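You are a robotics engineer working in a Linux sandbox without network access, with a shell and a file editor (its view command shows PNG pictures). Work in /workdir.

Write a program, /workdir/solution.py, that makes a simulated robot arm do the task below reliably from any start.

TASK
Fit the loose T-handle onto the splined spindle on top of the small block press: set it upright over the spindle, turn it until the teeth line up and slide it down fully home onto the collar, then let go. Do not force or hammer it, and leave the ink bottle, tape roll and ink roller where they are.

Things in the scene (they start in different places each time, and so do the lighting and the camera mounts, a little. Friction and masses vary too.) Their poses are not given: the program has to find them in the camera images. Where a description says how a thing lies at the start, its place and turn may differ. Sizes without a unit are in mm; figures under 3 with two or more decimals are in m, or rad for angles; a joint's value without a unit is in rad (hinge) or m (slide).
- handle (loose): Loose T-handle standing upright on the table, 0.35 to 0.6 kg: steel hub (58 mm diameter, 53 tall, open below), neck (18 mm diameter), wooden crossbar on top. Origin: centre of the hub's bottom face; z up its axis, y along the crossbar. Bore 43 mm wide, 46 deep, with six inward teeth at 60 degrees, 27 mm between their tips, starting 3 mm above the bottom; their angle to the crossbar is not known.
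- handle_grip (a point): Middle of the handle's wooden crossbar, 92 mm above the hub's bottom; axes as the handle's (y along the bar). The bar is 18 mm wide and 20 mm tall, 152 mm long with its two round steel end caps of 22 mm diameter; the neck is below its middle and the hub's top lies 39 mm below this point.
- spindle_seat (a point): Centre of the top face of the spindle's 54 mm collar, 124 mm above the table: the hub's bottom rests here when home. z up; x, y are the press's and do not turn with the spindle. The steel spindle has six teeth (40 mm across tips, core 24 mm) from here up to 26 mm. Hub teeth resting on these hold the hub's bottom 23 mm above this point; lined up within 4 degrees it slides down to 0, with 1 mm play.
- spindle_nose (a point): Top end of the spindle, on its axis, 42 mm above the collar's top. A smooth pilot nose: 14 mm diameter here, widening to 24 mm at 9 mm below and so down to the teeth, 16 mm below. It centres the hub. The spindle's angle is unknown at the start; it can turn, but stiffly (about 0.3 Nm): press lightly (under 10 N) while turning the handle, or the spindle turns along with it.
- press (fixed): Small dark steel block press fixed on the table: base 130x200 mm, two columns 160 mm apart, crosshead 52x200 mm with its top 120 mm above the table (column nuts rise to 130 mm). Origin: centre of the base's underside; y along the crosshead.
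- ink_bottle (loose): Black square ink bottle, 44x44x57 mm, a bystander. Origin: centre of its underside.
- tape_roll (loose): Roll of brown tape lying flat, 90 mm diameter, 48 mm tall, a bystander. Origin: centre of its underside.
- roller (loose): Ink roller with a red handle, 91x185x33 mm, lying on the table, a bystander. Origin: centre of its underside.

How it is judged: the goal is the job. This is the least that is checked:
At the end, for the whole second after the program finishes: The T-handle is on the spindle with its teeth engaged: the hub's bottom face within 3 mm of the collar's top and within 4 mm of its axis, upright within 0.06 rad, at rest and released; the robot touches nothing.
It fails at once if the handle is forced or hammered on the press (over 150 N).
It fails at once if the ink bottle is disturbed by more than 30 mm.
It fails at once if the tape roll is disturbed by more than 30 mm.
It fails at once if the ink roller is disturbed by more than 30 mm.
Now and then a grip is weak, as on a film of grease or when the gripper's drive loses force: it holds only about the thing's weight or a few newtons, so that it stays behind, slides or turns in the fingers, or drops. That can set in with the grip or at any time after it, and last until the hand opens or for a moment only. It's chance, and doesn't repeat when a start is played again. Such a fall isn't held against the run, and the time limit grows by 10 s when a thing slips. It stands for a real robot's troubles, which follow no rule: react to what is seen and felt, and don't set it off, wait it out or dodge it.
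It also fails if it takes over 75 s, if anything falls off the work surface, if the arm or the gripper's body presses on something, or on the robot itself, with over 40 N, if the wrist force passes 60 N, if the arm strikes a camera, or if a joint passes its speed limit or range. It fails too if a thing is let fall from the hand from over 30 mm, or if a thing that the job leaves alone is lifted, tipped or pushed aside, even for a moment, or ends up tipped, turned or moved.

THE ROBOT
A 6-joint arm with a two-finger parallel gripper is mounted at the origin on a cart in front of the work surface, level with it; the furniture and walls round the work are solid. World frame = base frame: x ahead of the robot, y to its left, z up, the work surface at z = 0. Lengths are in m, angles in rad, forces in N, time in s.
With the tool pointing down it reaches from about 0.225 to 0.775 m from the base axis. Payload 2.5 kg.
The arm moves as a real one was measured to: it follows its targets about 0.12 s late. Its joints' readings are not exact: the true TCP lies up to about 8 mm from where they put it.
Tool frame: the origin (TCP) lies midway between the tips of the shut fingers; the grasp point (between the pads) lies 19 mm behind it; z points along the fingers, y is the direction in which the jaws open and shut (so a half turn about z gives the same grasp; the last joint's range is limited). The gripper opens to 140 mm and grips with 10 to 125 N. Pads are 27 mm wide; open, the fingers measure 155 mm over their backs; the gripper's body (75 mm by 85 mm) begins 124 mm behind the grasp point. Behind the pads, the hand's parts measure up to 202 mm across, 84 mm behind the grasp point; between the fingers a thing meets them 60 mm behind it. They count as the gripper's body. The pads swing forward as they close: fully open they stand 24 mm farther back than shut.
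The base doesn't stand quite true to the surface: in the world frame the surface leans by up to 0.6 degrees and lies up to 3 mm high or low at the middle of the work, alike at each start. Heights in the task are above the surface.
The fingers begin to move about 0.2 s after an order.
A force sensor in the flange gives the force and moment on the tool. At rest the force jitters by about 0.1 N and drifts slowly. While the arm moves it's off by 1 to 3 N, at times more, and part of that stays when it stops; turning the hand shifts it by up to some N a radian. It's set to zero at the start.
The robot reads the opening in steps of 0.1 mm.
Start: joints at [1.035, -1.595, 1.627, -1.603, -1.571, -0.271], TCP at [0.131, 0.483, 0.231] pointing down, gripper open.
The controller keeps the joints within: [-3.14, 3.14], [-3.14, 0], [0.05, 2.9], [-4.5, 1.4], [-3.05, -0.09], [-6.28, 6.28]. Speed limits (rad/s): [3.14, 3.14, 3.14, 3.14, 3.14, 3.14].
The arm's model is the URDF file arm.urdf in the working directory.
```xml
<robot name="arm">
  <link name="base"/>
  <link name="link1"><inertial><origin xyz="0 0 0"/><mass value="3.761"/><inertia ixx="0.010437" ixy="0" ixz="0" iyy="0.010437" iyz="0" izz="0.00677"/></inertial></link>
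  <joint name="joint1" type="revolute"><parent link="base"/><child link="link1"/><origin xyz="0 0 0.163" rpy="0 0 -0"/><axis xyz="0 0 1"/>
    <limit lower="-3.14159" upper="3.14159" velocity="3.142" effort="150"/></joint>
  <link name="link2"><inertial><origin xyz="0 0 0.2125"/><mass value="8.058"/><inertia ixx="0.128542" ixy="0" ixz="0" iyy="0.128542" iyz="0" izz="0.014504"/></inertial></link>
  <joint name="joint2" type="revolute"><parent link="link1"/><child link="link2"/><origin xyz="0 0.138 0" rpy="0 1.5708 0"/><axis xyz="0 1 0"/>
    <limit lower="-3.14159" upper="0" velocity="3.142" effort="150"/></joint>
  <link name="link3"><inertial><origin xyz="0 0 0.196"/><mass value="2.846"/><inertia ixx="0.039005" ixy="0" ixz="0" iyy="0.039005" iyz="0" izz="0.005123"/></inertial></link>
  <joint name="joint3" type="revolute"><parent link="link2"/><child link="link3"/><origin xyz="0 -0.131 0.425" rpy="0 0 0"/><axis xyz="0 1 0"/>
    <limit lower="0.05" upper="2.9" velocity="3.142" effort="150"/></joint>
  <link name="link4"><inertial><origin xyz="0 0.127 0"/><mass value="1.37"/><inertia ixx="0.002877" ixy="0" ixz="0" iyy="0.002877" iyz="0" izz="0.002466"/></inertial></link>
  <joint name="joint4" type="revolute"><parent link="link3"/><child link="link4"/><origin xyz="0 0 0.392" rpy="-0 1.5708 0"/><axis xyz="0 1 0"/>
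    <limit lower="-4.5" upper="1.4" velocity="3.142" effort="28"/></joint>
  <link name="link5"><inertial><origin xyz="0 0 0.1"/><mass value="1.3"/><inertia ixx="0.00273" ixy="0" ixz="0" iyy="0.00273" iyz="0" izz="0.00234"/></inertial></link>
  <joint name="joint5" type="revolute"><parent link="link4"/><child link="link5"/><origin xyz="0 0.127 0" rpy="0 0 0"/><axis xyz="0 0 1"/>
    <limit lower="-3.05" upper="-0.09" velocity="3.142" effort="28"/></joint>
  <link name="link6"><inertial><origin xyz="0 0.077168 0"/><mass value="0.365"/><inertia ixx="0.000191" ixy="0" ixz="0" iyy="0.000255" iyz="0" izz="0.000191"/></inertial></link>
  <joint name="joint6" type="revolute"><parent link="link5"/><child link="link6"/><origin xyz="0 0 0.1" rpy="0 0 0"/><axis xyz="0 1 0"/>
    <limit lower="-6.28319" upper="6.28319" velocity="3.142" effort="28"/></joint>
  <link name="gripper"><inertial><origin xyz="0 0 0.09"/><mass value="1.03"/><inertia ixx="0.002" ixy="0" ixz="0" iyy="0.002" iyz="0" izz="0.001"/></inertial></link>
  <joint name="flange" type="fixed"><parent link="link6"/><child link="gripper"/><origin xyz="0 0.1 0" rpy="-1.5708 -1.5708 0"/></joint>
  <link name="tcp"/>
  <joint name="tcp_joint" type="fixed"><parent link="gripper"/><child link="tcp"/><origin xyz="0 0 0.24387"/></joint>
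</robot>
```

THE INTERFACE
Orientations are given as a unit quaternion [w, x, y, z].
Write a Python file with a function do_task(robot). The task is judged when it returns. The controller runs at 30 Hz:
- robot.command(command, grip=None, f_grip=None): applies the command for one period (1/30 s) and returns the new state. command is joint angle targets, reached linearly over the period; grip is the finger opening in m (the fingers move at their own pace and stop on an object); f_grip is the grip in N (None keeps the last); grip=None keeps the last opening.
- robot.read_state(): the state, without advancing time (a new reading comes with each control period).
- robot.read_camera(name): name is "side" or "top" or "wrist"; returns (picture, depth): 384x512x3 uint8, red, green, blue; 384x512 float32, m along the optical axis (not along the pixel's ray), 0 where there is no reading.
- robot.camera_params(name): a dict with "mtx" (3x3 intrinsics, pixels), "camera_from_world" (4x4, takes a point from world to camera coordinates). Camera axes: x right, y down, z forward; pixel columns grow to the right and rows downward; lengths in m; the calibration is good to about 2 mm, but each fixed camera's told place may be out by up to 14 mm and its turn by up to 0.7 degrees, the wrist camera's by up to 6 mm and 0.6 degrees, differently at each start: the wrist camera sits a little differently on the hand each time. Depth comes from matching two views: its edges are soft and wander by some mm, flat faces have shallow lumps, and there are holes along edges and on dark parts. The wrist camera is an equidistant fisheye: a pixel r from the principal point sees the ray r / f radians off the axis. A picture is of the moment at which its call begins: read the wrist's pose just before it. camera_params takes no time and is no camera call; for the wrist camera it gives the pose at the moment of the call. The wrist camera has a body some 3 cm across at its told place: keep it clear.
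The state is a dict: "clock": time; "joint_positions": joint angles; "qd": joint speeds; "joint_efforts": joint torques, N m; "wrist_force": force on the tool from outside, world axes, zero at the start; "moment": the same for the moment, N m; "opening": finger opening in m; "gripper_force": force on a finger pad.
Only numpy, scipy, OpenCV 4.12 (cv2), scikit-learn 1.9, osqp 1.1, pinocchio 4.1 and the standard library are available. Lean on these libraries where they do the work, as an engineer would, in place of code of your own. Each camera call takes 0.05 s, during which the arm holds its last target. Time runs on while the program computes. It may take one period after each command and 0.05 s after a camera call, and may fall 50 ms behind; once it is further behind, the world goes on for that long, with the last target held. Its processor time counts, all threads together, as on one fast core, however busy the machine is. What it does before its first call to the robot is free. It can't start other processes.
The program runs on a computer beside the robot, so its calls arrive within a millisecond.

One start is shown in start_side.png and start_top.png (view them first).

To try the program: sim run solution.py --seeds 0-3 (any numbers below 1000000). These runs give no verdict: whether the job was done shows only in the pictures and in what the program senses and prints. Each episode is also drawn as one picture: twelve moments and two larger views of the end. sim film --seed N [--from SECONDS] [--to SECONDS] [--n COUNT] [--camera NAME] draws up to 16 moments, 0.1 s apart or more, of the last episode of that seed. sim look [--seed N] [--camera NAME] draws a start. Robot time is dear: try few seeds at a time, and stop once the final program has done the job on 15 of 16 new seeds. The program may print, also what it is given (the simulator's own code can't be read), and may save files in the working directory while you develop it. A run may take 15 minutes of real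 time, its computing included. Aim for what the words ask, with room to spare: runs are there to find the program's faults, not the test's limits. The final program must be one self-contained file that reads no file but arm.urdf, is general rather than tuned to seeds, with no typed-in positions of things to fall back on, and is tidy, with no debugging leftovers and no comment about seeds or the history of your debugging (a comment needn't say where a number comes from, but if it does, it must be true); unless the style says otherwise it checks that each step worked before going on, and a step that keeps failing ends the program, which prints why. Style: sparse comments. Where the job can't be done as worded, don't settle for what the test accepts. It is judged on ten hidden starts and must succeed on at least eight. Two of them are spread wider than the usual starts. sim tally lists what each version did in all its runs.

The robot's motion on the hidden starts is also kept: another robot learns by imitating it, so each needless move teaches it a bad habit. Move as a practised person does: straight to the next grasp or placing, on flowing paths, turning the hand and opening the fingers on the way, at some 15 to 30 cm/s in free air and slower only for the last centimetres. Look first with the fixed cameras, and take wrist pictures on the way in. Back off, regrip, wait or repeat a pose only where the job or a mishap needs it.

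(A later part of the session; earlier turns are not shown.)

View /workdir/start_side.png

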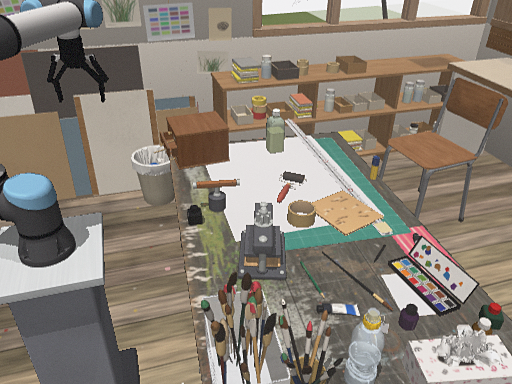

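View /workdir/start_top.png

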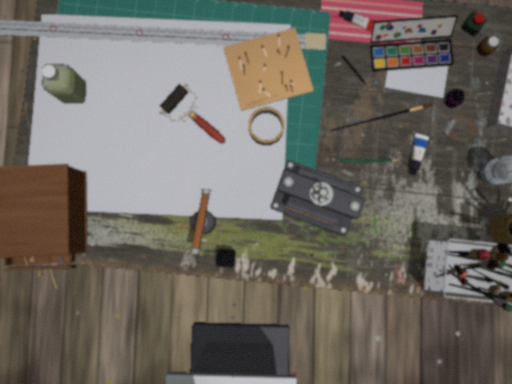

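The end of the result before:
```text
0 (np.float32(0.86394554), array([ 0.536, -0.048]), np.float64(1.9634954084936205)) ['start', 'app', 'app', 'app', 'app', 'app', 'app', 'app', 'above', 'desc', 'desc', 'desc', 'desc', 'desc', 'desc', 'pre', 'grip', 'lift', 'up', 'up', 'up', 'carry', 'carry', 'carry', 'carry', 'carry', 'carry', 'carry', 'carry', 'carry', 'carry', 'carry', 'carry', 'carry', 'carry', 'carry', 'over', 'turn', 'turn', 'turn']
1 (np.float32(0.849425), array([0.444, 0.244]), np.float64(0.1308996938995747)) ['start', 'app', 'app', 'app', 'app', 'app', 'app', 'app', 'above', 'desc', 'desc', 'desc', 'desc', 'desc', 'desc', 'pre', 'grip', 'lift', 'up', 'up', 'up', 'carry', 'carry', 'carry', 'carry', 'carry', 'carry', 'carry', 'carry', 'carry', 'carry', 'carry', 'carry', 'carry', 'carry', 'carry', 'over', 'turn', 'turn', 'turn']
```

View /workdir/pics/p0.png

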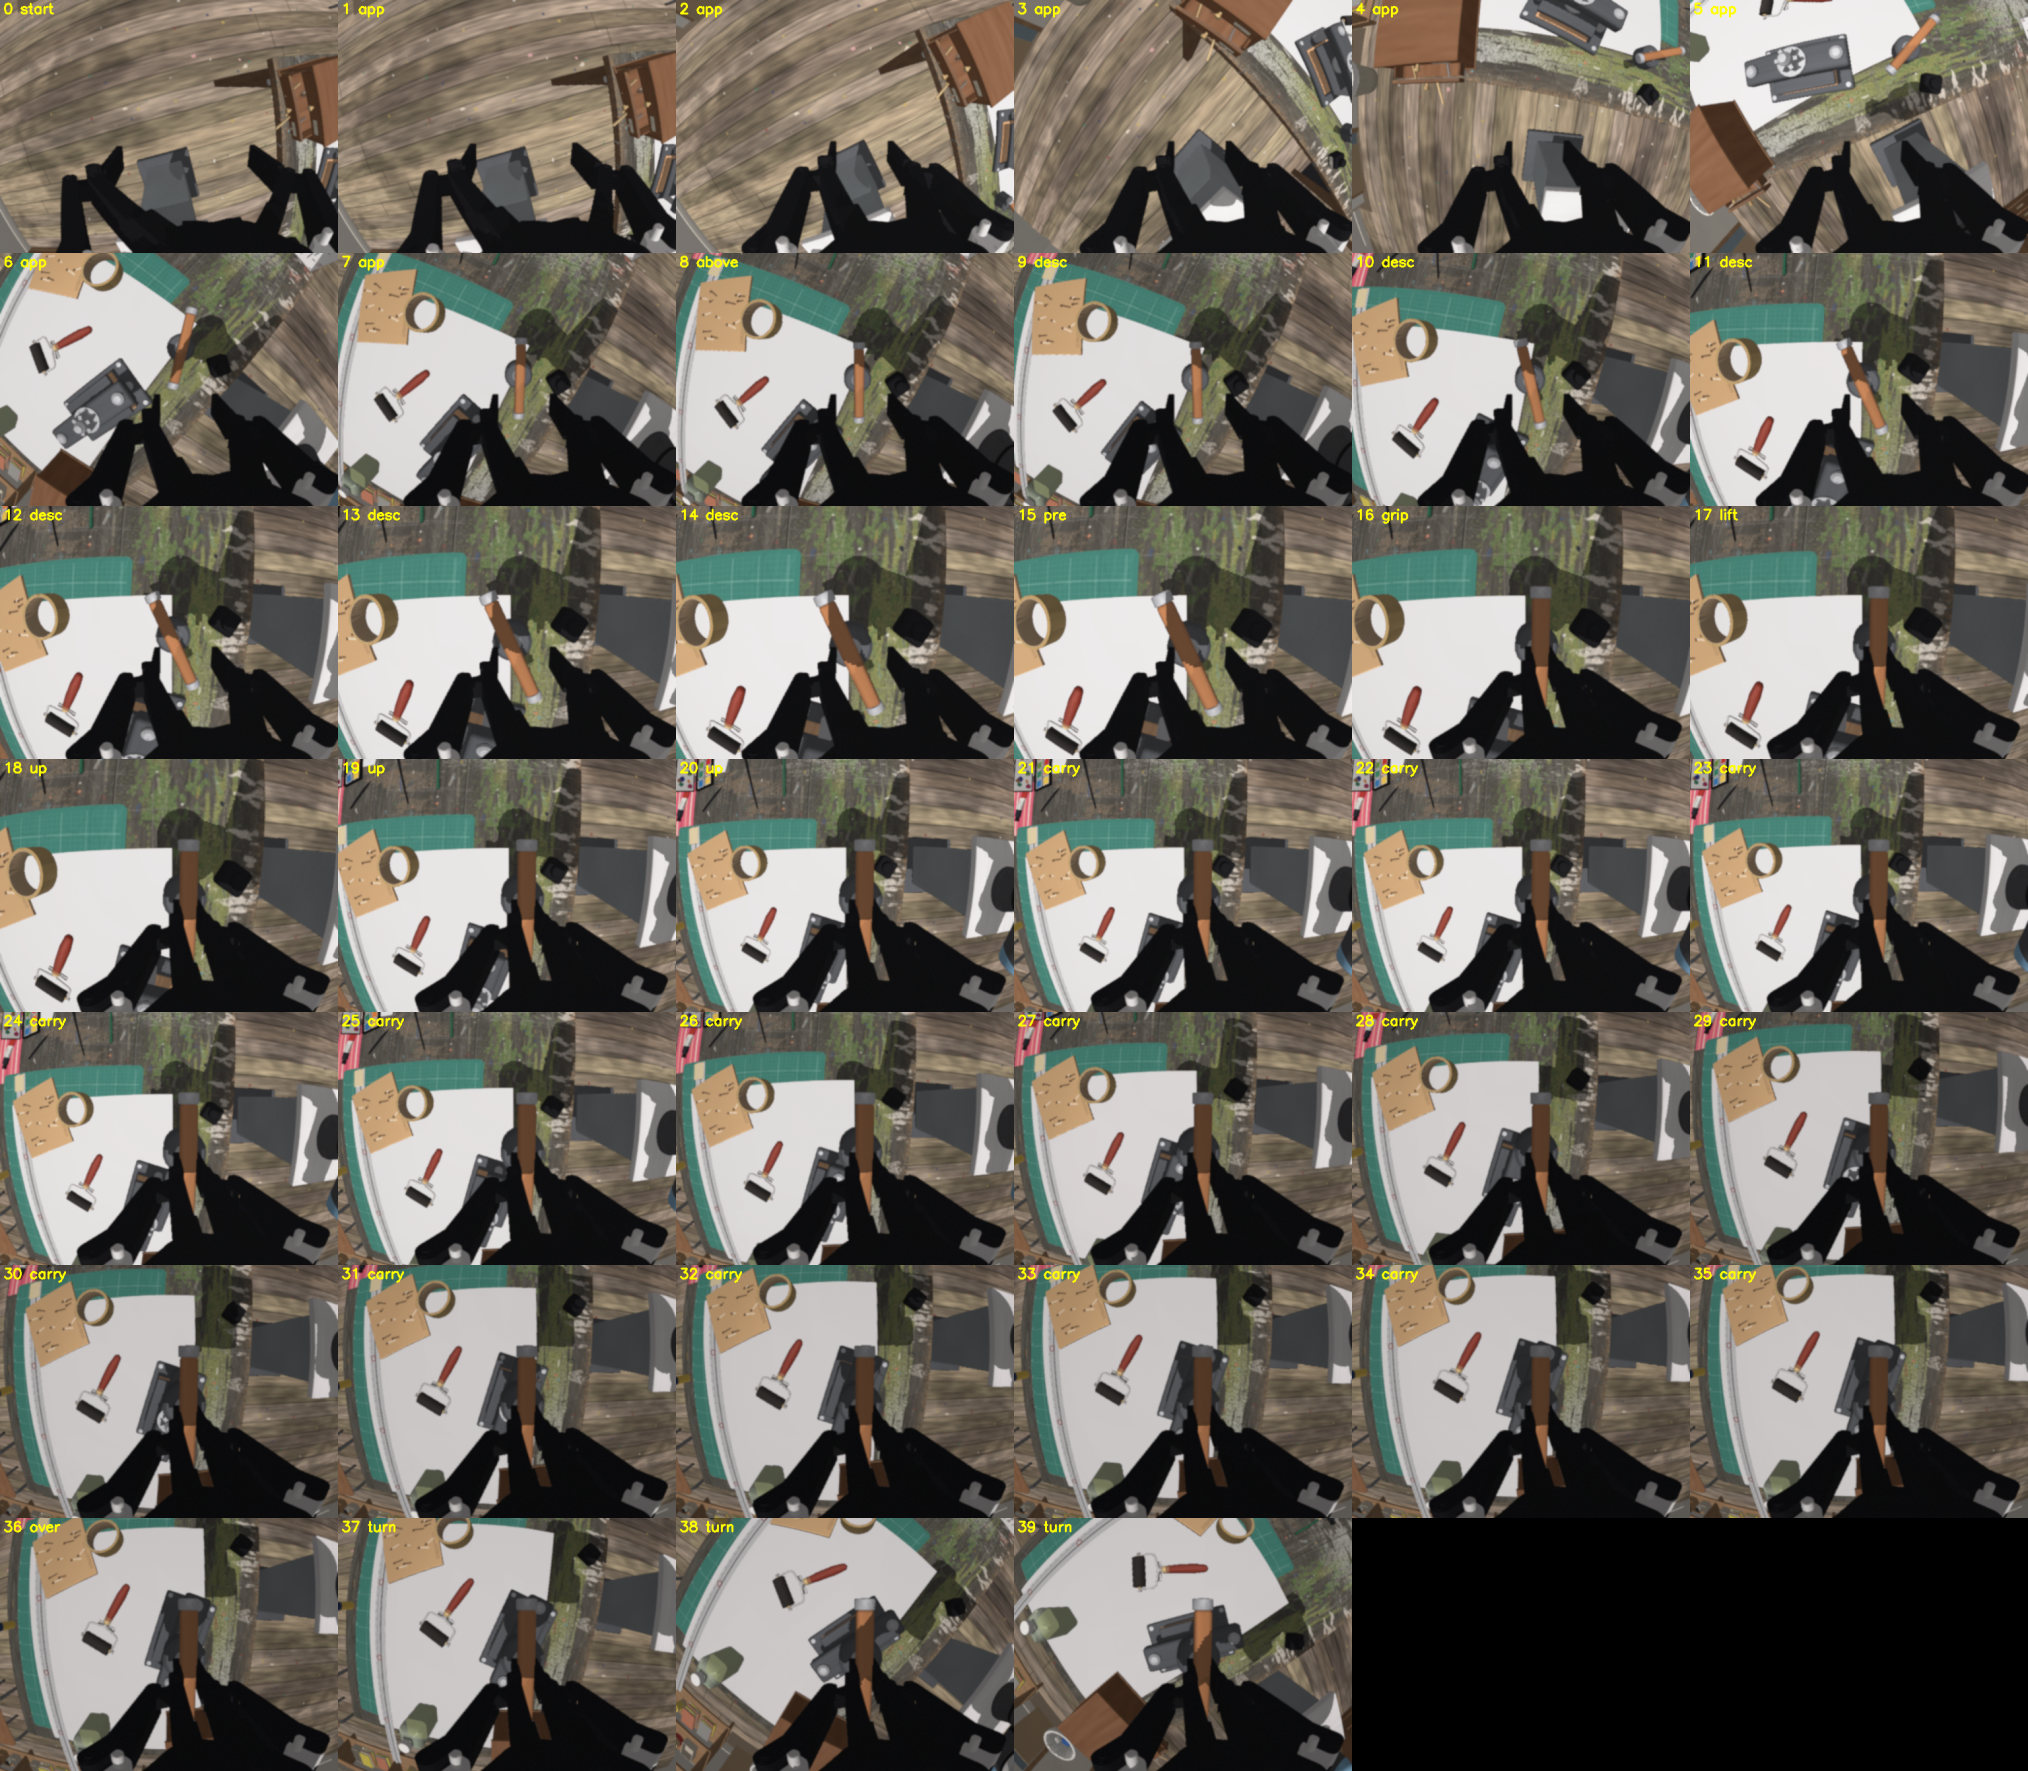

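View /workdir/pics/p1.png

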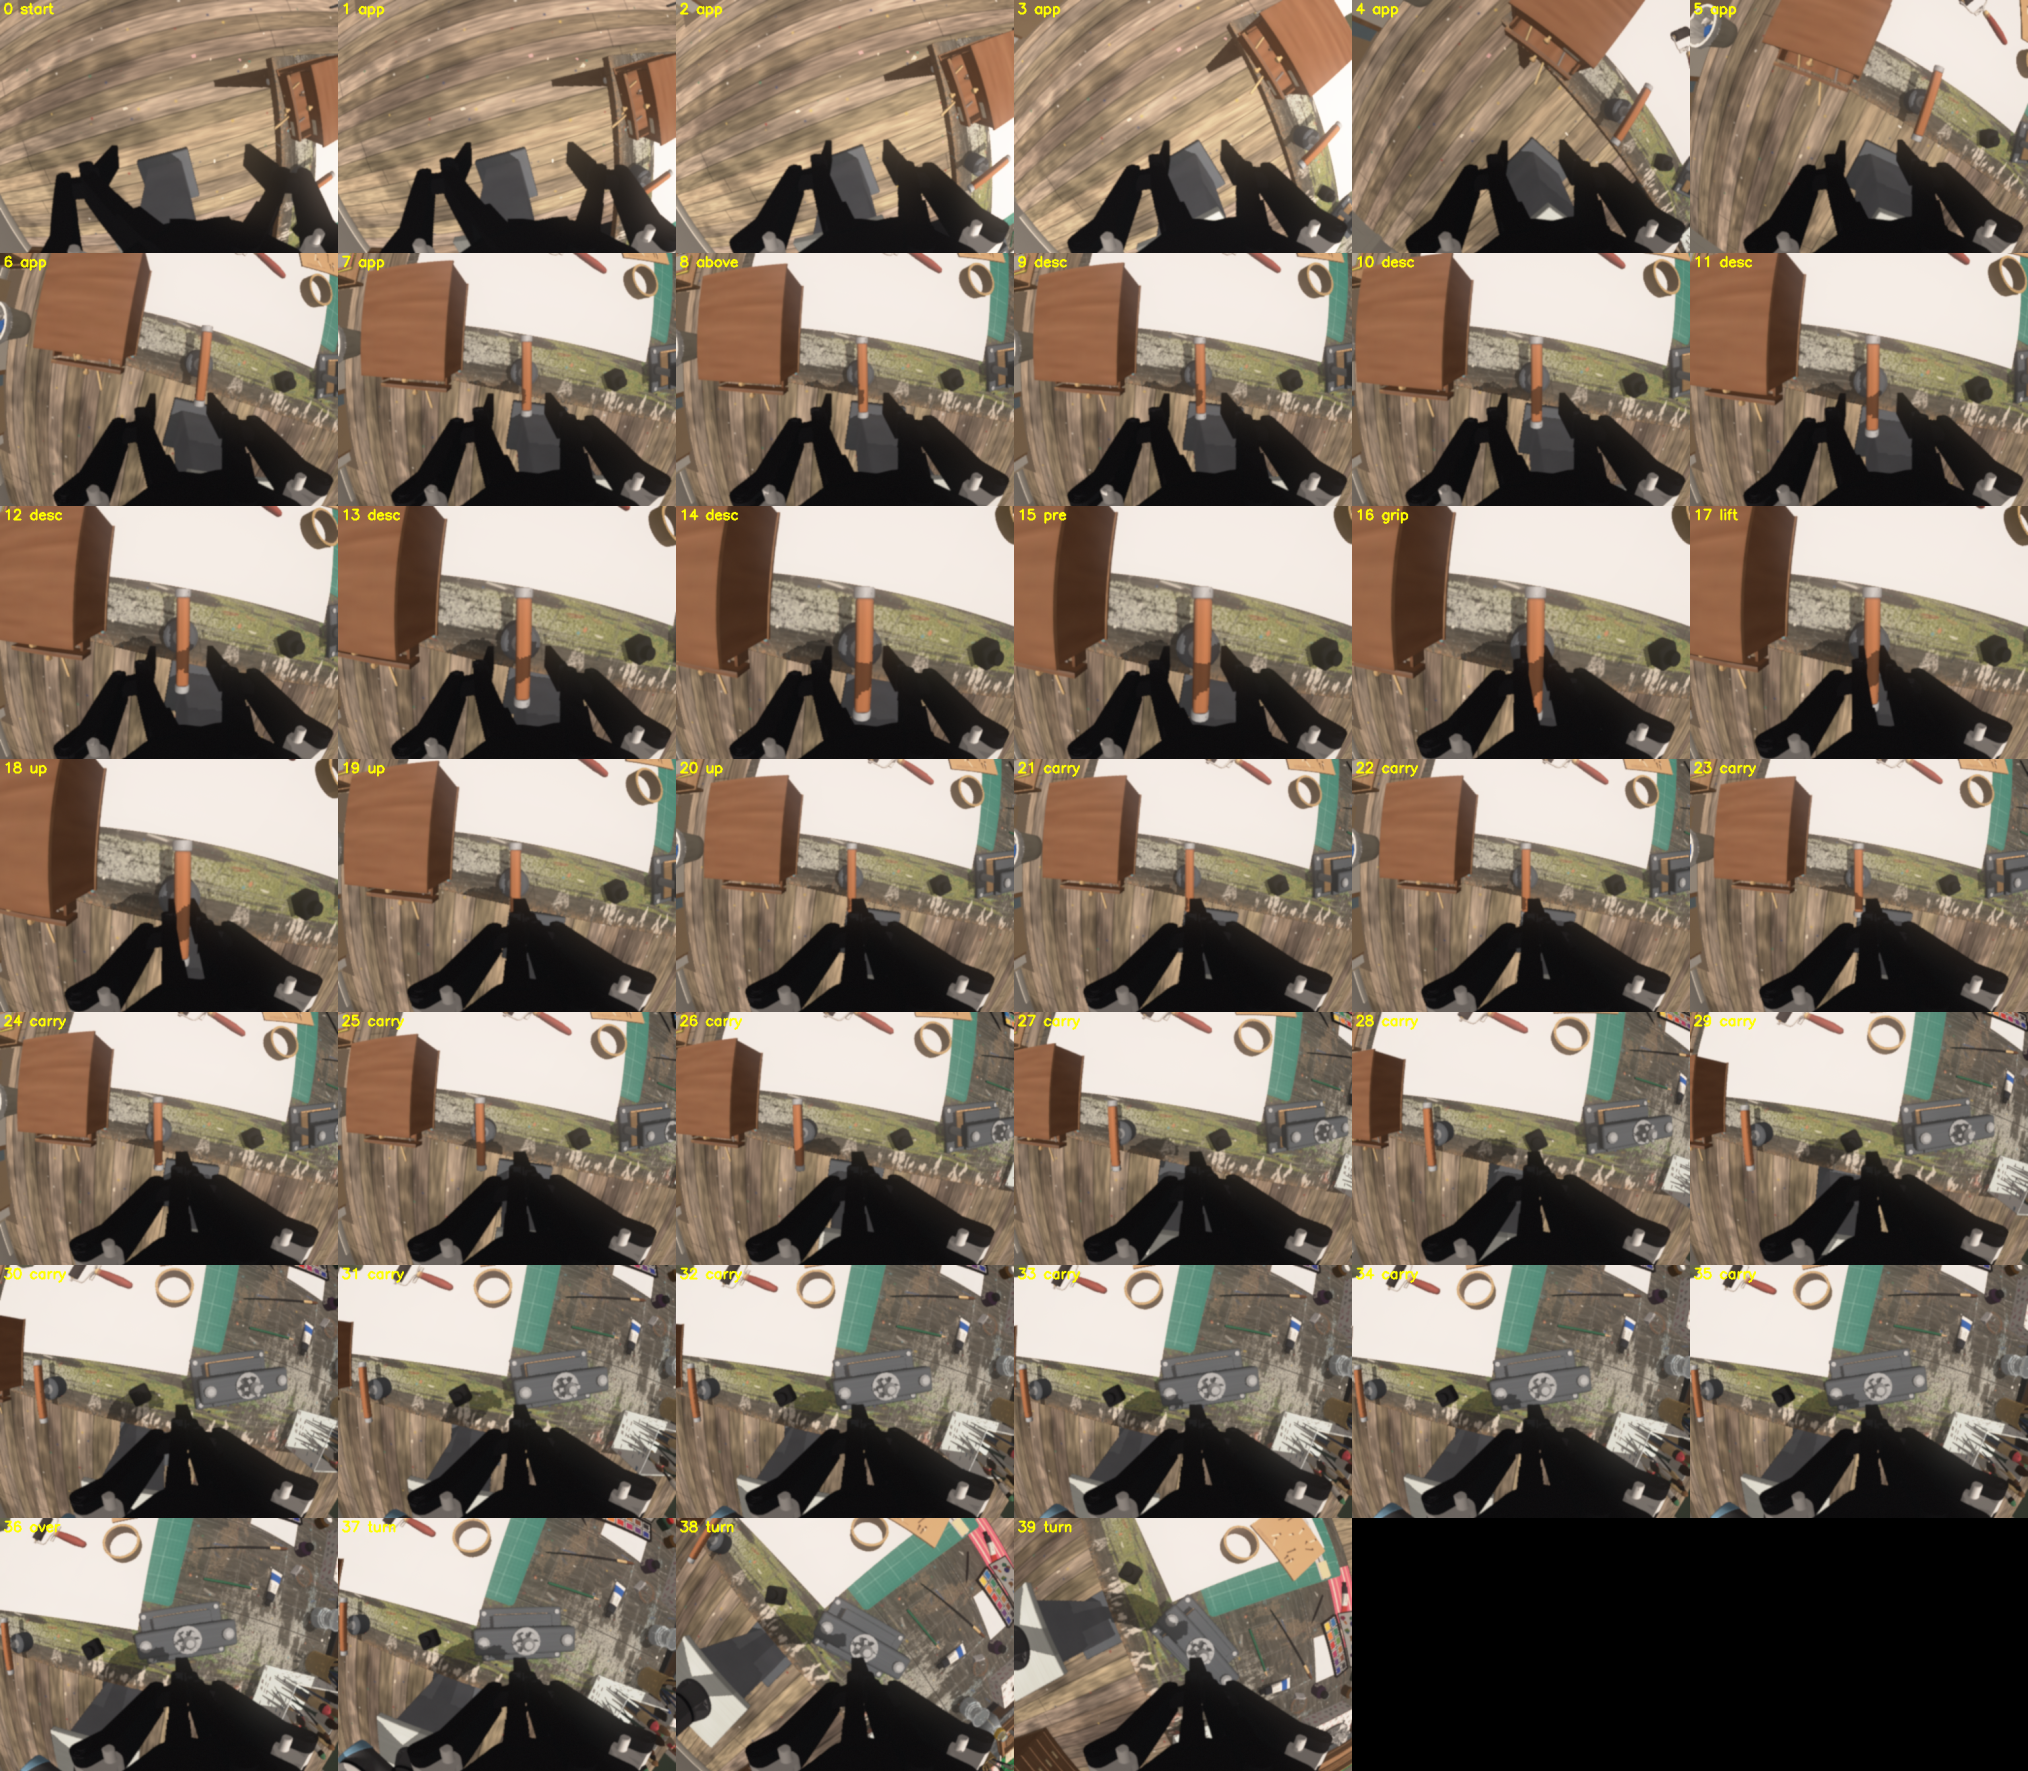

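```bash
cd /workdir; cat > kin.py <<'E'
import pinocchio as pin, numpy as np
np.set_printoptions(precision=4,suppress=True,linewidth=200)
M=pin.buildModelFromUrdf('arm.urdf');D=M.createData();F=M.getFrameId('tcp')
def fk(q):
    pin.framesForwardKinematics(M,D,q);return D.oMf[F].homogeneous.copy()
E
python3 - <<'E'
import pickle
from kin import *
for k in (0,1):
    L=pickle.load(open(f'data/probe_{k}.pkl','rb'))
    print('run',k)
    for i,(q,st) in enumerate(L['st']):
        if i%(3 if 135<i<330 else 8)==0:
            print(f"{st['clock']:.2f}",(fk(q)[:3,3]*1000).round(1),((fk(st['joint_positions'])[:3,3]-fk(q)[:3,3])*1000).round(2),st['wrist_force'].round(1),st['moment'].round(2),round(st['opening']*1000,1),round(st['gripper_force'],1))
    tag,st,par,im,d=L['pic'][8]
    print(np.linalg.inv(fk(st['joint_positions']))@np.linalg.inv(par['camera_from_world']))
    tag,st,par,im,d=L['pic'][4]
    print(np.linalg.inv(fk(st['joint_positions']))@np.linalg.inv(par['camera_from_world']))
E
```

```text
run 0
0.48 [130.9 482.6 231.2] [-0.01  0.01  0.  ] [ 0.1 -0.4 -0.4] [-0. -0. -0.] 140.0 0.0
0.75 [136.7 475.  231. ] [-3.86  5.03  0.08] [-0.8  0.8  0.1] [0.09 0.04 0.  ] 117.7 0.0
1.07 [163.4 439.9 230.3] [-13.48  17.75   0.34] [-0.6  2.   0. ] [0.1  0.08 0.01] 60.1 0.0
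1.38 [215.9 371.2 228.8] [-22.97  30.66   0.73] [ 1.2  2.6 -0.1] [ 0.15  0.06 -0.01] 60.1 0.0
1.70 [288.3 276.4 226.8] [-26.67  35.98   0.9 ] [ 1.1  0.1 -0.2] [ 0.2   0.15 -0.01] 60.1 0.0
2.02 [368.7 171.1 224.6] [-20.84  29.09   0.57] [ 5.8 -6.6 -0.3] [-0.5  -0.42 -0.06] 60.1 0.0
2.28 [442.8  74.  222.6] [-29.06  39.93   1.06] [ 4.7 -4.6  0.4] [-0.19 -0.16 -0.06] 60.1 0.0
2.60 [498.2   1.5 221. ] [-20.39  27.53   0.8 ] [ 2.  -8.8 -0.3] [-0.3  -0.11 -0.08] 60.1 0.0
2.92 [528.2 -37.8 220.2] [-9.39 12.42  0.26] [ 2.3 -8.1 -0.4] [-0.28 -0.05 -0.08] 60.1 0.0
3.23 [535.9 -47.9 220. ] [-1.23  1.54 -0.05] [ 1.1 -9.1 -0.6] [-0.3  -0.04 -0.09] 60.1 0.0
3.50 [536. -48. 220.] [-0.02  0.02 -0.02] [ 0.6 -8.3 -0. ] [-0.27 -0.   -0.08] 60.1 0.0
3.82 [531.3 -46.5 203.2] [ 3.31 -1.07 11.36] [ 2.5 -9.1  1.3] [-0.31 -0.08 -0.09] 60.1 0.0
4.13 [518.5 -42.5 156.8] [ 5.51 -1.75 19.09] [  0.4 -11.6   0.2] [-0.3  -0.   -0.09] 60.1 0.0
4.45 [513.8 -41.  140. ] [ 0.69 -0.2   2.88] [-0.4 -9.3 -0.9] [-0.3   0.04 -0.1 ] 60.1 0.0
4.77 [513.8 -41.  131.2] [ 0.08 -0.02  6.08] [ -1.3 -10.1   0.5] [-0.3   0.04 -0.09] 60.1 0.0
5.08 [513.8 -41.   99.3] [ 0.21 -0.07 14.37] [-0.9 -9.4  0.1] [-0.29  0.04 -0.09] 60.1 0.0
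5.40 [513.8 -41.   71.8] [ 0.04 -0.02  8.26] [-1.1 -9.1 -0.6] [-0.32  0.02 -0.09] 60.1 0.0
5.78 [513.8 -41.   67.7] [-0.03  0.01  0.05] [-0.7 -9.8  0.1] [-0.3   0.03 -0.1 ] 60.1 0.0
5.93 [513.8 -41.   67.7] [-0.01  0.   -0.  ] [-0.6 -9.1 -0.1] [-0.3   0.03 -0.1 ] 60.1 0.0
6.03 [513.8 -41.   67.7] [-0. -0.  0.] [-0.5 -9.5  0.1] [-0.3   0.02 -0.08] 60.1 0.0
6.13 [513.8 -41.   67.7] [ 0.28 -0.07  0.19] [ 0.  -9.9  0.1] [-0.39 -0.22 -0.09] 37.6 0.2
6.23 [513.8 -41.   67.7] [ 0.22 -0.12  0.29] [  0.3 -10.7   5.7] [-0.58 -0.3  -0.17] 15.9 59.7
6.33 [513.8 -41.   67.7] [ 0.31 -0.15  0.38] [-0.2 -9.8  4.2] [-0.38  0.09 -0.11] 15.9 59.7
6.43 [513.8 -41.   67.7] [ 0.32 -0.14  0.38] [-0.5 -9.8  4.5] [-0.39  0.09 -0.1 ] 15.9 59.7
6.53 [513.8 -41.   67.7] [ 0.32 -0.15  0.38] [-0.4 -9.8  4.6] [-0.38  0.09 -0.1 ] 15.9 59.7
6.63 [513.8 -41.   67.7] [ 0.31 -0.15  0.38] [-0.5 -9.4  4.5] [-0.39  0.1  -0.11] 15.9 59.7
6.73 [513.8 -41.   67.7] [ 0.32 -0.15  0.38] [-0.2 -9.8  4.7] [-0.38  0.1  -0.1 ] 15.9 59.7
6.83 [513.8 -41.   67.7] [ 0.32 -0.15  0.39] [-0.9 -9.4  4.5] [-0.39  0.09 -0.11] 15.9 59.7
6.98 [513.8 -41.   68.1] [ 0.31 -0.14 -0.06] [-0.3 -9.7  3.4] [-0.42 -0.02 -0.11] 15.9 59.7
7.08 [513.8 -41.   70.5] [-0.08  0.   -2.28] [-0.5 -9.4 -4.7] [-0.24  0.08 -0.09] 15.9 58.9
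7.18 [513.8 -41.   75. ] [-0.37  0.13 -4.8 ] [-1.  -9.  -4.3] [-0.28  0.04 -0.08] 15.9 58.8
7.28 [513.8 -41.   80.3] [-0.33  0.11 -5.99] [-0.3 -9.5 -4.6] [-0.29  0.05 -0.09] 15.9 58.9
7.38 [513.8 -41.   84.8] [-0.27  0.1  -5.47] [-0.5 -9.8 -4.2] [-0.29  0.04 -0.1 ] 15.9 58.9
7.48 [513.8 -41.   87.2] [-0.2   0.08 -3.52] [-0.3 -9.2 -4.3] [-0.29  0.05 -0.09] 15.9 58.9
7.58 [513.8 -41.   87.7] [-0.18  0.07 -1.35] [-0.1 -9.2 -4.3] [-0.27  0.05 -0.09] 15.9 58.9
7.68 [513.8 -41.   87.7] [-0.22  0.08 -0.5 ] [-0.7 -9.2 -4.3] [-0.27  0.05 -0.08] 15.9 58.9
7.78 [513.8 -41.   87.7] [-0.24  0.09 -0.35] [-0.2 -8.9 -5.2] [-0.27  0.05 -0.09] 15.9 58.9
7.88 [513.8 -41.   87.7] [-0.27  0.1  -0.34] [-0.4 -9.6 -4.6] [-0.27  0.03 -0.09] 15.9 58.9
8.03 [513.8 -41.   87.5] [-0.26  0.1  -0.13] [-0.5 -9.3 -4.7] [-0.27  0.04 -0.09] 15.9 58.9
8.13 [513.8 -41.   85.4] [-0.23  0.08  1.62] [-0.2 -9.3 -4.6] [-0.27  0.05 -0.09] 15.9 58.9
8.23 [513.8 -41.   80.9] [-0.17  0.08  4.09] [-0.8 -9.6 -3. ] [-0.3   0.06 -0.09] 15.9 58.9
8.33 [513.8 -41.   75.7] [-0.24  0.09  5.19] [ -0.6 -10.7  -2.9] [-0.3   0.04 -0.1 ] 15.9 58.9
8.43 [513.8 -41.   72. ] [-0.27  0.1   4.17] [ -1.2 -10.1  -3.6] [-0.29  0.04 -0.09] 15.9 58.9
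8.53 [513.8 -41.   70.7] [-0.33  0.11  1.71] [-0.6 -8.9 -4.2] [-0.27  0.03 -0.09] 15.9 58.8
8.63 [513.8 -41.   70.7] [-0.36  0.13  0.08] [-0.8 -9.9 -4.4] [-0.29  0.05 -0.09] 15.9 58.8
8.73 [513.8 -41.   70.7] [-0.31  0.11 -0.27] [-0.5 -9.5 -3.5] [-0.29  0.05 -0.09] 15.9 58.9
8.83 [513.8 -41.   70.7] [-0.28  0.1  -0.32] [-1.  -9.6 -3.6] [-0.29  0.05 -0.1 ] 15.9 58.9
8.93 [513.8 -41.   70.6] [-0.28  0.11 -0.22] [-1.2 -9.5 -3.8] [-0.29  0.05 -0.09] 15.9 58.9
9.03 [513.8 -41.   70.3] [-0.26  0.1  -0.03] [-0.8 -9.7 -3.3] [-0.3   0.05 -0.1 ] 15.9 58.9
9.13 [513.8 -41.   70. ] [-0.27  0.1   0.01] [-1.1 -9.5 -3.5] [-0.29  0.05 -0.1 ] 15.9 58.9
9.23 [513.8 -41.   69.7] [-0.28  0.1   0.01] [-1.2 -9.6 -3.5] [-0.3   0.05 -0.09] 15.9 58.9
9.33 [513.8 -41.   69.4] [-0.28  0.1   0.01] [-0.8 -9.4 -3.4] [-0.29  0.05 -0.09] 15.9 58.9
9.43 [513.8 -41.   69.1] [-0.28  0.1   0.02] [-0.8 -9.8 -3.4] [-0.29  0.06 -0.09] 15.9 58.9
9.53 [513.8 -41.   68.8] [-0.28  0.1   0.01] [-0.4 -9.8 -3.9] [-0.29  0.04 -0.1 ] 15.9 58.9
9.63 [513.8 -41.   68.5] [-0.28  0.1   0.01] [-0.7 -9.5 -3.7] [-0.29  0.05 -0.1 ] 15.9 58.9
9.73 [513.8 -41.   68.2] [-0.27  0.1   0.02] [-1.  -9.3 -1.7] [-0.18  0.13 -0.11] 15.9 59.0
9.83 [513.8 -41.   67.9] [-0.12  0.09  0.24] [-1.6 -9.3  2.1] [-0.05  0.44 -0.13] 15.9 59.4
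9.93 [513.8 -41.   67.6] [0.02 0.07 0.46] [-2.5 -8.5  5.5] [ 0.07  0.7  -0.14] 15.9 59.8
10.03 [513.8 -41.   67.3] [0.17 0.04 0.71] [-2.9 -8.2  9. ] [ 0.16  1.01 -0.13] 15.9 60.2
10.13 [513.8 -41.   67.1] [ 0.31 -0.03  0.85] [-3.3 -8.2 13. ] [ 0.19  1.28 -0.12] 15.9 60.6
10.23 [513.8 -41.   67.1] [ 0.4  -0.07  0.84] [-3.8 -8.1 14.3] [ 0.19  1.4  -0.12] 15.9 60.7
10.33 [513.8 -41.   67.1] [ 0.43 -0.08  0.84] [-3.7 -7.9 14.2] [ 0.19  1.41 -0.1 ] 15.9 60.7
10.43 [513.8 -41.   67.1] [ 0.43 -0.09  0.84] [-3.7 -8.4 14.2] [ 0.2   1.4  -0.12] 15.9 60.7
10.53 [513.8 -41.   67.8] [ 0.42 -0.08  0.07] [-2.9 -8.2 12.2] [ 0.11  1.14 -0.11] 15.9 60.6
10.63 [513.8 -41.   72.6] [-0.06 -0.   -4.28] [ -0.2 -10.1  -4. ] [-0.21  0.02 -0.09] 15.9 58.9
10.73 [513.8 -41.   83.5] [ -0.48   0.17 -11.09] [-0.8 -9.9 -5.6] [-0.27  0.06 -0.09] 15.9 58.9
10.83 [513.8 -41.  101. ] [ -0.48   0.16 -18.3 ] [-1.1 -9.8 -5.8] [-0.27  0.05 -0.09] 15.9 58.9
10.98 [513.8 -41.  124. ] [  0.02   0.   -19.35] [-0.1 -9.9 -5.9] [-0.31  0.01 -0.09] 15.9 58.9
11.08 [513.8 -41.  150.8] [ -0.4    0.14 -28.49] [ -0.8 -10.3  -6.9] [-0.29  0.08 -0.09] 15.9 58.9
11.18 [513.8 -41.  178.9] [ -0.05   0.02 -31.37] [-1.4 -8.9 -6. ] [-0.28  0.06 -0.09] 15.9 58.9
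11.28 [513.8 -41.  205.7] [  0.17  -0.05 -30.65] [-1.1 -9.5 -4.2] [-0.28  0.05 -0.1 ] 15.9 58.9
11.43 [513.8 -41.  228.7] [  0.55  -0.18 -16.65] [-0.1 -9.7 -2.2] [-0.32 -0.07 -0.09] 15.9 58.9
11.53 [513.8 -41.  246.2] [ -0.07   0.04 -19.01] [-1.1 -9.9 -4.6] [-0.26  0.09 -0.09] 15.9 58.9
11.63 [513.8 -41.  257.1] [  0.06  -0.02 -13.87] [ -1.2 -10.3  -2.2] [-0.29  0.06 -0.09] 15.9 58.9
11.73 [513.8 -41.  261.9] [ 0.08 -0.02 -7.26] [  0.  -10.2  -3.2] [-0.29  0.06 -0.1 ] 15.9 58.9
11.83 [513.8 -41.  262.7] [ 0.01  0.   -2.38] [-0.9 -9.7 -4.1] [-0.28  0.06 -0.09] 15.9 58.9
11.98 [513.9 -40.9 262.7] [-0.19 -0.06 -0.5 ] [-0.1 -9.5 -4.4] [-0.28  0.06 -0.09] 15.9 58.9
12.13 [514.2 -40.1 262.7] [-0.42 -0.5  -0.36] [-0.6 -9.6 -4.8] [-0.28  0.04 -0.09] 15.9 58.9
12.23 [515.1 -38.1 262.7] [-1.   -1.84 -0.35] [-0.7 -9.5 -4.3] [-0.33  0.06 -0.09] 15.9 58.9
12.38 [516.7 -34.5 262.7] [-1.47 -2.89 -0.34] [-1.5 -9.6 -3.8] [-0.36  0.09 -0.09] 15.9 58.9
12.48 [519.  -29.1 262.7] [-2.54 -5.37 -0.34] [-0.6 -9.9 -3.5] [-0.37  0.06 -0.09] 15.9 58.9
12.88 [531.   -1.9 262.7] [ -4.92 -10.85  -0.4 ] [ -1.7 -10.3  -3.7] [-0.43  0.11 -0.1 ] 15.9 58.9
13.25 [546.7  33.7 262.7] [ -5.42 -11.94  -0.36] [ -1.6 -10.7  -4.3] [-0.46  0.15 -0.1 ] 15.9 58.9
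13.57 [564.5  74.3 262.7] [ -7.29 -16.41  -0.32] [ -1.8 -10.3  -4.1] [-0.4   0.09 -0.1 ] 15.9 58.9
13.93 [581.4 112.6 262.7] [ -5.89 -13.07  -0.4 ] [ -2.1 -11.   -3.9] [-0.47  0.15 -0.1 ] 15.9 58.9
14.30 [594.3 142.1 262.7] [-3.17 -6.87 -0.41] [-0.5 -8.5 -3.9] [-0.08 -0.02 -0.09] 15.9 58.9
14.62 [601.7 158.9 262.7] [-2.43 -5.12 -0.43] [ -1.  -10.3  -4. ] [-0.33  0.06 -0.11] 15.9 58.9
14.98 [603.9 163.9 262.7] [-0.48 -0.73 -0.44] [-1.2 -9.6 -4.2] [-0.3   0.05 -0.1 ] 15.9 58.9
15.30 [604.  164.  262.7] [-0.18 -0.01 -0.42] [ -1.1 -10.1  -3.9] [-0.31  0.07 -0.1 ] 15.9 58.9
15.62 [604.  164.  262.7] [-0.17 -0.01 -0.43] [ -0.1 -10.3  -3.5] [-0.31  0.03 -0.11] 15.9 58.9
15.93 [604.  164.  262.7] [-0.17 -0.   -0.42] [ 0.3 -9.1 -4.2] [-0.28  0.03 -0.09] 15.9 58.9
16.20 [604.  164.  262.7] [-0.18 -0.01 -0.42] [ 0.8 -9.9 -4.4] [-0.3  -0.   -0.09] 15.9 58.8
16.52 [604.  164.  262.7] [-0.18 -0.01 -0.42] [ 2.1 -8.  -3.6] [-0.27 -0.04 -0.09] 15.9 58.8
16.78 [604.  164.  262.7] [-0.18 -0.01 -0.43] [ 2.7 -7.9 -4.3] [-0.25 -0.06 -0.08] 15.9 58.8
17.10 [604.  164.  262.7] [-0.18 -0.01 -0.43] [ 3.3 -7.3 -3.7] [-0.24 -0.06 -0.07] 15.9 58.8
[[-0.0015 -0.9772 -0.2124  0.0699]
 [ 1.     -0.0016  0.0001 -0.0207]
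 [-0.0004 -0.2124  0.9772 -0.2246]
 [ 0.      0.      0.      1.    ]]
[[-0.0015 -0.9772 -0.2124  0.0699]
 [ 1.     -0.0016  0.0001 -0.0207]
 [-0.0004 -0.2124  0.9772 -0.2246]
 [ 0.      0.      0.      1.    ]]
run 1
0.51 [130.9 482.6 231.2] [-0.01  0.01  0.  ] [0.1 0.4 0.3] [-0.01  0.   -0.  ] 140.0 0.0
0.78 [135.3 479.2 231. ] [-2.99  2.27  0.1 ] [-0.5  0.9 -1.3] [0.03 0.03 0.  ] 117.7 0.0
1.09 [156.  463.4 230.3] [-10.5    7.99   0.33] [-1.4  1.1  0.4] [0.05 0.06 0.01] 60.1 0.0
1.41 [196.6 432.5 228.8] [-17.98  13.84   0.67] [-0.8  0.9 -0.3] [0.07 0.11 0.01] 60.1 0.0
1.73 [252.5 389.9 226.8] [-20.95  16.2    0.79] [-3.2  0.7 -0. ] [0.12 0.18 0.02] 60.1 0.0
2.04 [314.7 342.5 224.6] [-16.54  13.02   0.56] [-1.1 -0.9  0. ] [-0.17 -0.24  0.01] 60.1 0.0
2.31 [372.  298.9 222.6] [-22.87  17.88   0.87] [-1.6 -0.   0.7] [-0.01 -0.    0.  ] 60.1 0.0
2.62 [414.8 266.2 221. ] [-15.93  12.36   0.61] [-3.2  0.7  0.9] [-0.01 -0.01  0.01] 60.1 0.0
2.94 [438.  248.6 220.2] [-7.28  5.58  0.25] [-4.4  0.2  0.5] [ 0.01  0.01 -0.  ] 60.1 0.0
3.26 [443.9 244.  220. ] [-0.92  0.68 -0.  ] [-3.2  0.3 -0.1] [ 0.01  0.01 -0.01] 60.1 0.0
3.52 [444. 244. 220.] [-0.01  0.01 -0.  ] [-3.9  0.3  0.3] [ 0.01  0.02 -0.  ] 60.1 0.0
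3.84 [444.2 241.1 203.2] [ 0.03  1.99 11.38] [-3.8  0.5  1.3] [ 0.04  0.03 -0.01] 60.1 0.0
4.16 [444.9 233.1 156.8] [-0.04  3.36 19.12] [-3.2  0.1  0.8] [ 0.01  0.02 -0.  ] 60.1 0.0
4.47 [445.1 230.2 140. ] [-0.19  0.47  2.86] [-3.4 -0.4 -0.1] [-0.01  0.02 -0.02] 60.1 0.0
4.79 [445.1 230.2 130.7] [0.06 0.02 6.39] [-3.5  0.1  1.3] [ 0.01  0.02 -0.01] 60.1 0.0
5.11 [445.1 230.2  97. ] [ 0.24  0.05 15.19] [-3.2  0.1  1.2] [ 0.02  0.01 -0.01] 60.1 0.0
5.42 [445.1 230.2  68. ] [0.05 0.01 8.72] [-3.5 -0.4 -0.2] [ 0.01  0.01 -0.01] 60.1 0.0
5.81 [445.1 230.2  63.6] [-0.04 -0.01  0.05] [-3.8 -0.2  0.6] [ 0.01  0.01 -0.01] 60.1 0.0
5.96 [445.1 230.2  63.6] [-0.01  0.   -0.  ] [-3.5 -0.1  0.7] [ 0.01  0.02 -0.01] 60.1 0.0
6.06 [445.1 230.2  63.6] [-0.  0.  0.] [-3.7 -0.3  0.3] [ 0.    0.01 -0.01] 60.1 0.0
6.16 [445.1 230.2  63.6] [ 0. -0. -0.] [-3.3 -0.3  0.5] [ 0.02  0.01 -0.01] 37.6 0.0
6.26 [445.1 230.2  63.6] [0.21 0.14 0.23] [-3.5 -0.1 -0.3] [-0.12 -0.37 -0.02] 16.0 58.7
6.36 [445.1 230.2  63.6] [0.25 0.12 0.24] [-3.   1.   2.6] [ 0.24 -0.15 -0.  ] 16.0 59.2
6.46 [445.1 230.2  63.6] [0.25 0.07 0.23] [-4.   0.7  2.9] [ 0.1  -0.14 -0.02] 16.0 59.3
6.56 [445.1 230.2  63.6] [0.25 0.07 0.23] [-2.9 -0.2  1. ] [-0.06 -0.2   0.  ] 16.3 54.4
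6.66 [445.1 230.2  63.6] [0.21 0.05 0.16] [-3.1  0.5  1.2] [ 0.09 -0.28  0.01] 16.9 37.2
6.76 [445.1 230.2  63.6] [0.21 0.05 0.16] [-3.   0.8  1.6] [ 0.08 -0.27  0.01] 16.9 36.9
6.86 [445.1 230.2  63.6] [0.21 0.05 0.15] [-2.9  0.9  1.4] [ 0.09 -0.28  0.  ] 16.9 36.9
7.01 [445.1 230.2  64.1] [ 0.19  0.05 -0.29] [-2.8  0.2  0.8] [ 0.1  -0.3   0.01] 16.9 36.9
7.11 [445.1 230.2  66.5] [-0.15 -0.06 -2.4 ] [-3.5  0.5 -2.4] [-0.03 -0.06 -0.01] 16.9 36.4
7.21 [445.1 230.2  70.9] [-0.24 -0.07 -4.68] [-3.8 -0.5 -2.8] [-0.05  0.    0.  ] 16.7 34.3
7.31 [445.1 230.2  76.2] [-0.21 -0.06 -5.85] [-3.8  0.  -2. ] [-0.03  0.02 -0.01] 16.7 30.8
7.41 [445.1 230.2  80.7] [-0.14 -0.03 -5.31] [-3.7 -0.4 -1.9] [ 0.    0.02 -0.  ] 16.7 27.1
7.51 [445.1 230.2  83.1] [-0.09 -0.02 -3.38] [-3.7 -0.3 -1.9] [ 0.    0.02 -0.  ] 16.2 35.9
7.61 [445.1 230.2  83.6] [-0.07 -0.01 -1.22] [-3.4  0.4 -2.7] [ 0.01  0.03 -0.  ] 16.0 35.9
7.71 [445.1 230.2  83.6] [-0.1  -0.01 -0.37] [-2.7  0.3 -2.5] [ 0.02  0.   -0.  ] 16.0 35.9
7.81 [445.1 230.2  83.6] [-0.1  -0.01 -0.19] [-2.4  0.3 -2.6] [ 0.04 -0.07  0.  ] 16.0 35.9
7.91 [445.1 230.2  83.6] [-0.12 -0.02 -0.17] [-2.3  0.  -2.7] [ 0.04 -0.08  0.  ] 16.0 35.9
8.06 [445.1 230.2  83.4] [-0.12 -0.02  0.03] [-2.9  0.3 -2.1] [ 0.04 -0.09 -0.  ] 16.0 35.9
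8.16 [445.1 230.2  81.3] [0.02 0.06 1.96] [-3.8  0.5  3.7] [0.02 0.44 0.  ] 16.0 36.5
8.26 [445.1 230.2  76.8] [0.35 0.12 4.7 ] [-3.9  0.1  4.6] [ 0.08  0.06 -0.  ] 16.0 38.0
8.36 [445.1 230.2  71.7] [0.35 0.12 5.88] [-3.7 -0.2  5.1] [ 0.07  0.04 -0.01] 16.0 41.8
8.46 [445.1 230.2  67.9] [0.37 0.12 4.91] [-3.7  0.5  5.7] [0.08 0.02 0.  ] 16.0 47.0
8.56 [445.1 230.2  66.6] [0.38 0.11 2.51] [-3.6  0.3  4.9] [ 0.1  -0.02  0.  ] 16.4 42.4
8.66 [445.1 230.2  66.6] [0.23 0.09 0.77] [-3.8  0.5  4.1] [ 0.09  0.01 -0.  ] 16.7 37.0
8.76 [445.1 230.2  66.6] [0.24 0.09 0.38] [-3.7  0.5  4.7] [ 0.06  0.07 -0.  ] 16.7 36.9
8.86 [445.1 230.2  66.6] [0.25 0.09 0.32] [-4.   0.4  4.3] [ 0.07  0.09 -0.  ] 16.7 36.9
8.96 [445.1 230.2  66.5] [0.25 0.09 0.41] [-4.1  0.6  4.5] [ 0.05  0.11 -0.01] 16.7 36.9
9.06 [445.1 230.2  66.2] [0.26 0.09 0.6 ] [-3.9  0.4  4.5] [ 0.07  0.08 -0.01] 16.7 36.9
9.16 [445.1 230.2  65.9] [0.28 0.09 0.64] [-3.5  0.2  4.8] [ 0.06  0.03 -0.  ] 16.7 36.9
9.26 [445.1 230.2  65.6] [0.28 0.1  0.66] [-3.6  0.5  4.9] [0.07 0.03 0.  ] 16.7 36.9
9.36 [445.1 230.2  65.3] [0.28 0.1  0.66] [-3.7  0.4  4.5] [0.07 0.03 0.01] 16.7 36.9
9.46 [445.1 230.2  65. ] [0.28 0.1  0.66] [-3.4  0.4  4. ] [ 0.07  0.03 -0.  ] 16.7 36.9
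9.56 [445.1 230.2  64.7] [0.28 0.1  0.65] [-3.1  0.5  4.9] [ 0.07  0.02 -0.  ] 16.7 36.9
9.66 [445.1 230.2  64.4] [0.28 0.09 0.65] [-3.9  0.3  5. ] [ 0.08  0.02 -0.  ] 16.7 36.9
9.76 [445.1 230.2  64.1] [0.28 0.1  0.66] [-3.7  0.5  4.9] [0.07 0.01 0.01] 16.7 36.9
9.86 [445.1 230.2  63.8] [0.28 0.1  0.66] [-3.8  0.6  4.7] [ 0.07  0.03 -0.  ] 16.7 36.9
9.96 [445.1 230.2  63.5] [0.28 0.09 0.65] [-3.9  0.3  4.7] [ 0.06  0.03 -0.  ] 16.9 36.9
10.06 [445.1 230.2  63.2] [0.29 0.09 0.66] [-3.7  0.4  4.4] [ 0.07  0.03 -0.  ] 16.9 36.9
10.16 [445.1 230.2  62.9] [0.28 0.09 0.66] [-3.5 -0.1  4.6] [0.06 0.03 0.  ] 16.9 36.9
10.26 [445.1 230.2  62.6] [0.28 0.09 0.65] [-3.3  0.5  4.3] [ 0.07  0.02 -0.01] 16.9 36.9
10.36 [445.1 230.2  62.3] [0.28 0.09 0.65] [-3.5  0.4  4.4] [ 0.06  0.03 -0.  ] 16.9 36.9
10.46 [445.1 230.2  62. ] [0.28 0.09 0.65] [-3.4  0.6  4.5] [ 0.06  0.02 -0.01] 16.9 36.9
10.56 [445.1 230.2  61.7] [0.28 0.09 0.65] [-3.2  0.5  4.3] [ 0.06  0.02 -0.  ] 16.9 36.9
10.66 [445.1 230.2  61.4] [0.28 0.09 0.66] [-3.3  0.7  4.7] [0.06 0.03 0.  ] 16.9 36.9
10.76 [445.1 230.2  61.1] [0.28 0.09 0.65] [-3.6  0.3  4.2] [ 0.05  0.02 -0.01] 16.9 36.9
10.86 [445.1 230.2  60.8] [0.28 0.09 0.65] [-2.9  0.6  4.6] [0.06 0.02 0.  ] 16.9 36.9
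10.96 [445.1 230.2  60.5] [0.28 0.09 0.65] [-2.8  0.9  4.5] [ 0.06  0.02 -0.  ] 16.9 36.9
11.06 [445.1 230.2  60.2] [0.29 0.08 0.66] [-3.1  0.6  4.3] [ 0.05  0.02 -0.  ] 16.9 36.9
11.16 [445.1 230.2  59.9] [0.28 0.09 0.65] [-3.   0.6  3.8] [0.06 0.03 0.  ] 16.9 36.9
11.26 [445.1 230.2  59.6] [0.28 0.09 0.65] [-3.   0.4  4.4] [ 0.06  0.01 -0.01] 17.0 36.9
11.36 [445.1 230.2  59.3] [0.28 0.09 0.65] [-3.   0.3  4.5] [0.05 0.02 0.  ] 17.0 36.9
11.46 [445.1 230.2  59. ] [0.28 0.09 0.65] [-3.2  0.3  4.5] [ 0.04  0.02 -0.01] 17.0 36.9
11.56 [445.1 230.2  58.7] [0.28 0.09 0.65] [-3.   0.2  4.3] [ 0.05  0.02 -0.01] 17.0 36.9
11.66 [445.1 230.2  58.4] [0.28 0.09 0.65] [-3.  -0.   4.4] [ 0.04  0.02 -0.01] 17.0 36.9
11.76 [445.1 230.2  58.1] [0.27 0.09 0.64] [-3.   0.3  4.1] [ 0.05  0.03 -0.  ] 17.0 36.9
11.86 [445.1 230.2  57.8] [0.28 0.09 0.65] [-3.4  0.1  4.2] [ 0.05  0.02 -0.01] 17.0 36.9
11.96 [445.1 230.2  57.6] [0.27 0.09 0.54] [-3.3 -0.   4.4] [ 0.04  0.03 -0.01] 17.0 36.9
12.06 [445.1 230.2  57.6] [0.27 0.09 0.36] [-3.3  0.1  4.5] [ 0.05  0.02 -0.01] 17.0 36.9
12.16 [445.1 230.2  57.6] [0.28 0.09 0.32] [-3.   0.1  4.4] [ 0.04  0.03 -0.  ] 17.0 36.9
12.26 [445.1 230.2  57.6] [0.28 0.08 0.31] [-3.3  0.2  4.5] [ 0.04  0.04 -0.01] 17.0 36.9
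12.56 [445.1 230.2  74.5] [ -0.36  -0.1  -11.27] [-2.8 -0.1 -3.1] [-0.01  0.    0.  ] 17.0 31.4
12.88 [445.1 230.2 134.2] [ -0.13  -0.02 -26.69] [-3.  -0.1 -2.1] [ 0.01  0.04 -0.01] 0.6 0.0
13.14 [445.1 230.2 208.5] [  0.48   0.11 -30.23] [-3.4  1.4  0.7] [ 0.02  0.04 -0.01] 0.0 0.0
13.46 [445.1 230.2 252.9] [  0.25   0.06 -13.91] [-3.2 -0.4  0.6] [ 0.02  0.03 -0.  ] 0.0 0.0
13.78 [445.1 230.1 258.6] [ 0.05  0.1  -0.29] [-3.   0.6 -0.9] [0.01 0.04 0.  ] 0.0 0.0
14.09 [446.7 221.8 258.6] [-0.99  5.15 -0.  ] [-3.5  1.   0.2] [0.07 0.04 0.  ] 0.0 0.0
14.46 [452.8 189.7 258.6] [-2.69 14.25  0.02] [-4.   2.3 -0.7] [0.16 0.06 0.  ] 0.0 0.0
14.82 [464.2 130.3 258.6] [-3.2  17.68 -0.01] [-2.6 -1.3  0.3] [-0.19 -0.04  0.  ] 0.0 0.0
15.14 [479.3  50.9 258.6] [-5.83 31.9   0.06] [-3.6  1.1  0.2] [ 0.19  0.07 -0.  ] 0.0 0.0
15.51 [495.8 -35.3 258.6] [-4.91 27.04 -0.08] [-3.6  2.3 -0.2] [ 0.17  0.07 -0.  ] 0.0 0.0
15.82 [ 510.6 -112.9  258.6] [-5.34 29.54  0.12] [-3.6  1.2 -0.6] [ 0.08  0.03 -0.  ] 0.0 0.0
16.19 [ 521.3 -169.1  258.6] [-3.25 17.43 -0.06] [-3.9  0.9 -0.2] [ 0.11  0.03 -0.  ] 0.0 0.0
16.56 [ 526.8 -197.8  258.6] [-1.05  5.45  0.01] [-3.4 -0.5 -1. ] [-0.08  0.01 -0.  ] 0.0 0.0
16.88 [ 528.  -204.   258.6] [-0.18  0.87 -0.04] [-3.5  0.3 -0.2] [ 0.01  0.02 -0.  ] 0.0 0.0
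17.24 [ 528.  -204.   258.6] [ 0.    0.01 -0.01] [-3.4  0.6 -0.2] [ 0.03  0.02 -0.  ] 0.0 0.0
17.51 [ 528.  -204.   258.6] [0. 0. 0.] [-3.2  0.2 -0.7] [ 0.02  0.03 -0.  ] 0.0 0.0
17.82 [ 528.  -204.   258.6] [-0.  0.  0.] [-2.5  0.8 -0.1] [0.03 0.01 0.02] 0.0 0.0
18.09 [ 528.  -204.   258.6] [-0. -0.  0.] [-0.8 -0.5  0.3] [0.02 0.01 0.02] 0.0 0.0
18.41 [ 528.  -204.   258.6] [-0.   -0.01  0.01] [-0.3 -0.3 -0. ] [0.03 0.01 0.01] 0.0 0.0
18.68 [ 528.  -204.   258.6] [-0. -0.  0.] [ 0.  -0.1 -0.1] [ 0.02  0.   -0.  ] 0.0 0.0
18.99 [ 528.  -204.   258.6] [ 0.   -0.01  0.  ] [ 0.1  0.2 -0. ] [ 0.03  0.   -0.  ] 0.0 0.0
[[-0.0015 -0.9772 -0.2124  0.0699]
 [ 1.     -0.0016  0.0001 -0.0207]
 [-0.0004 -0.2124  0.9772 -0.2246]
 [ 0.      0.      0.      1.    ]]
[[-0.0015 -0.9772 -0.2124  0.0699]
 [ 1.     -0.0016  0.0001 -0.0207]
 [-0.0004 -0.2124  0.9772 -0.2246]
 [ 0.      0.      0.      1.    ]]
```

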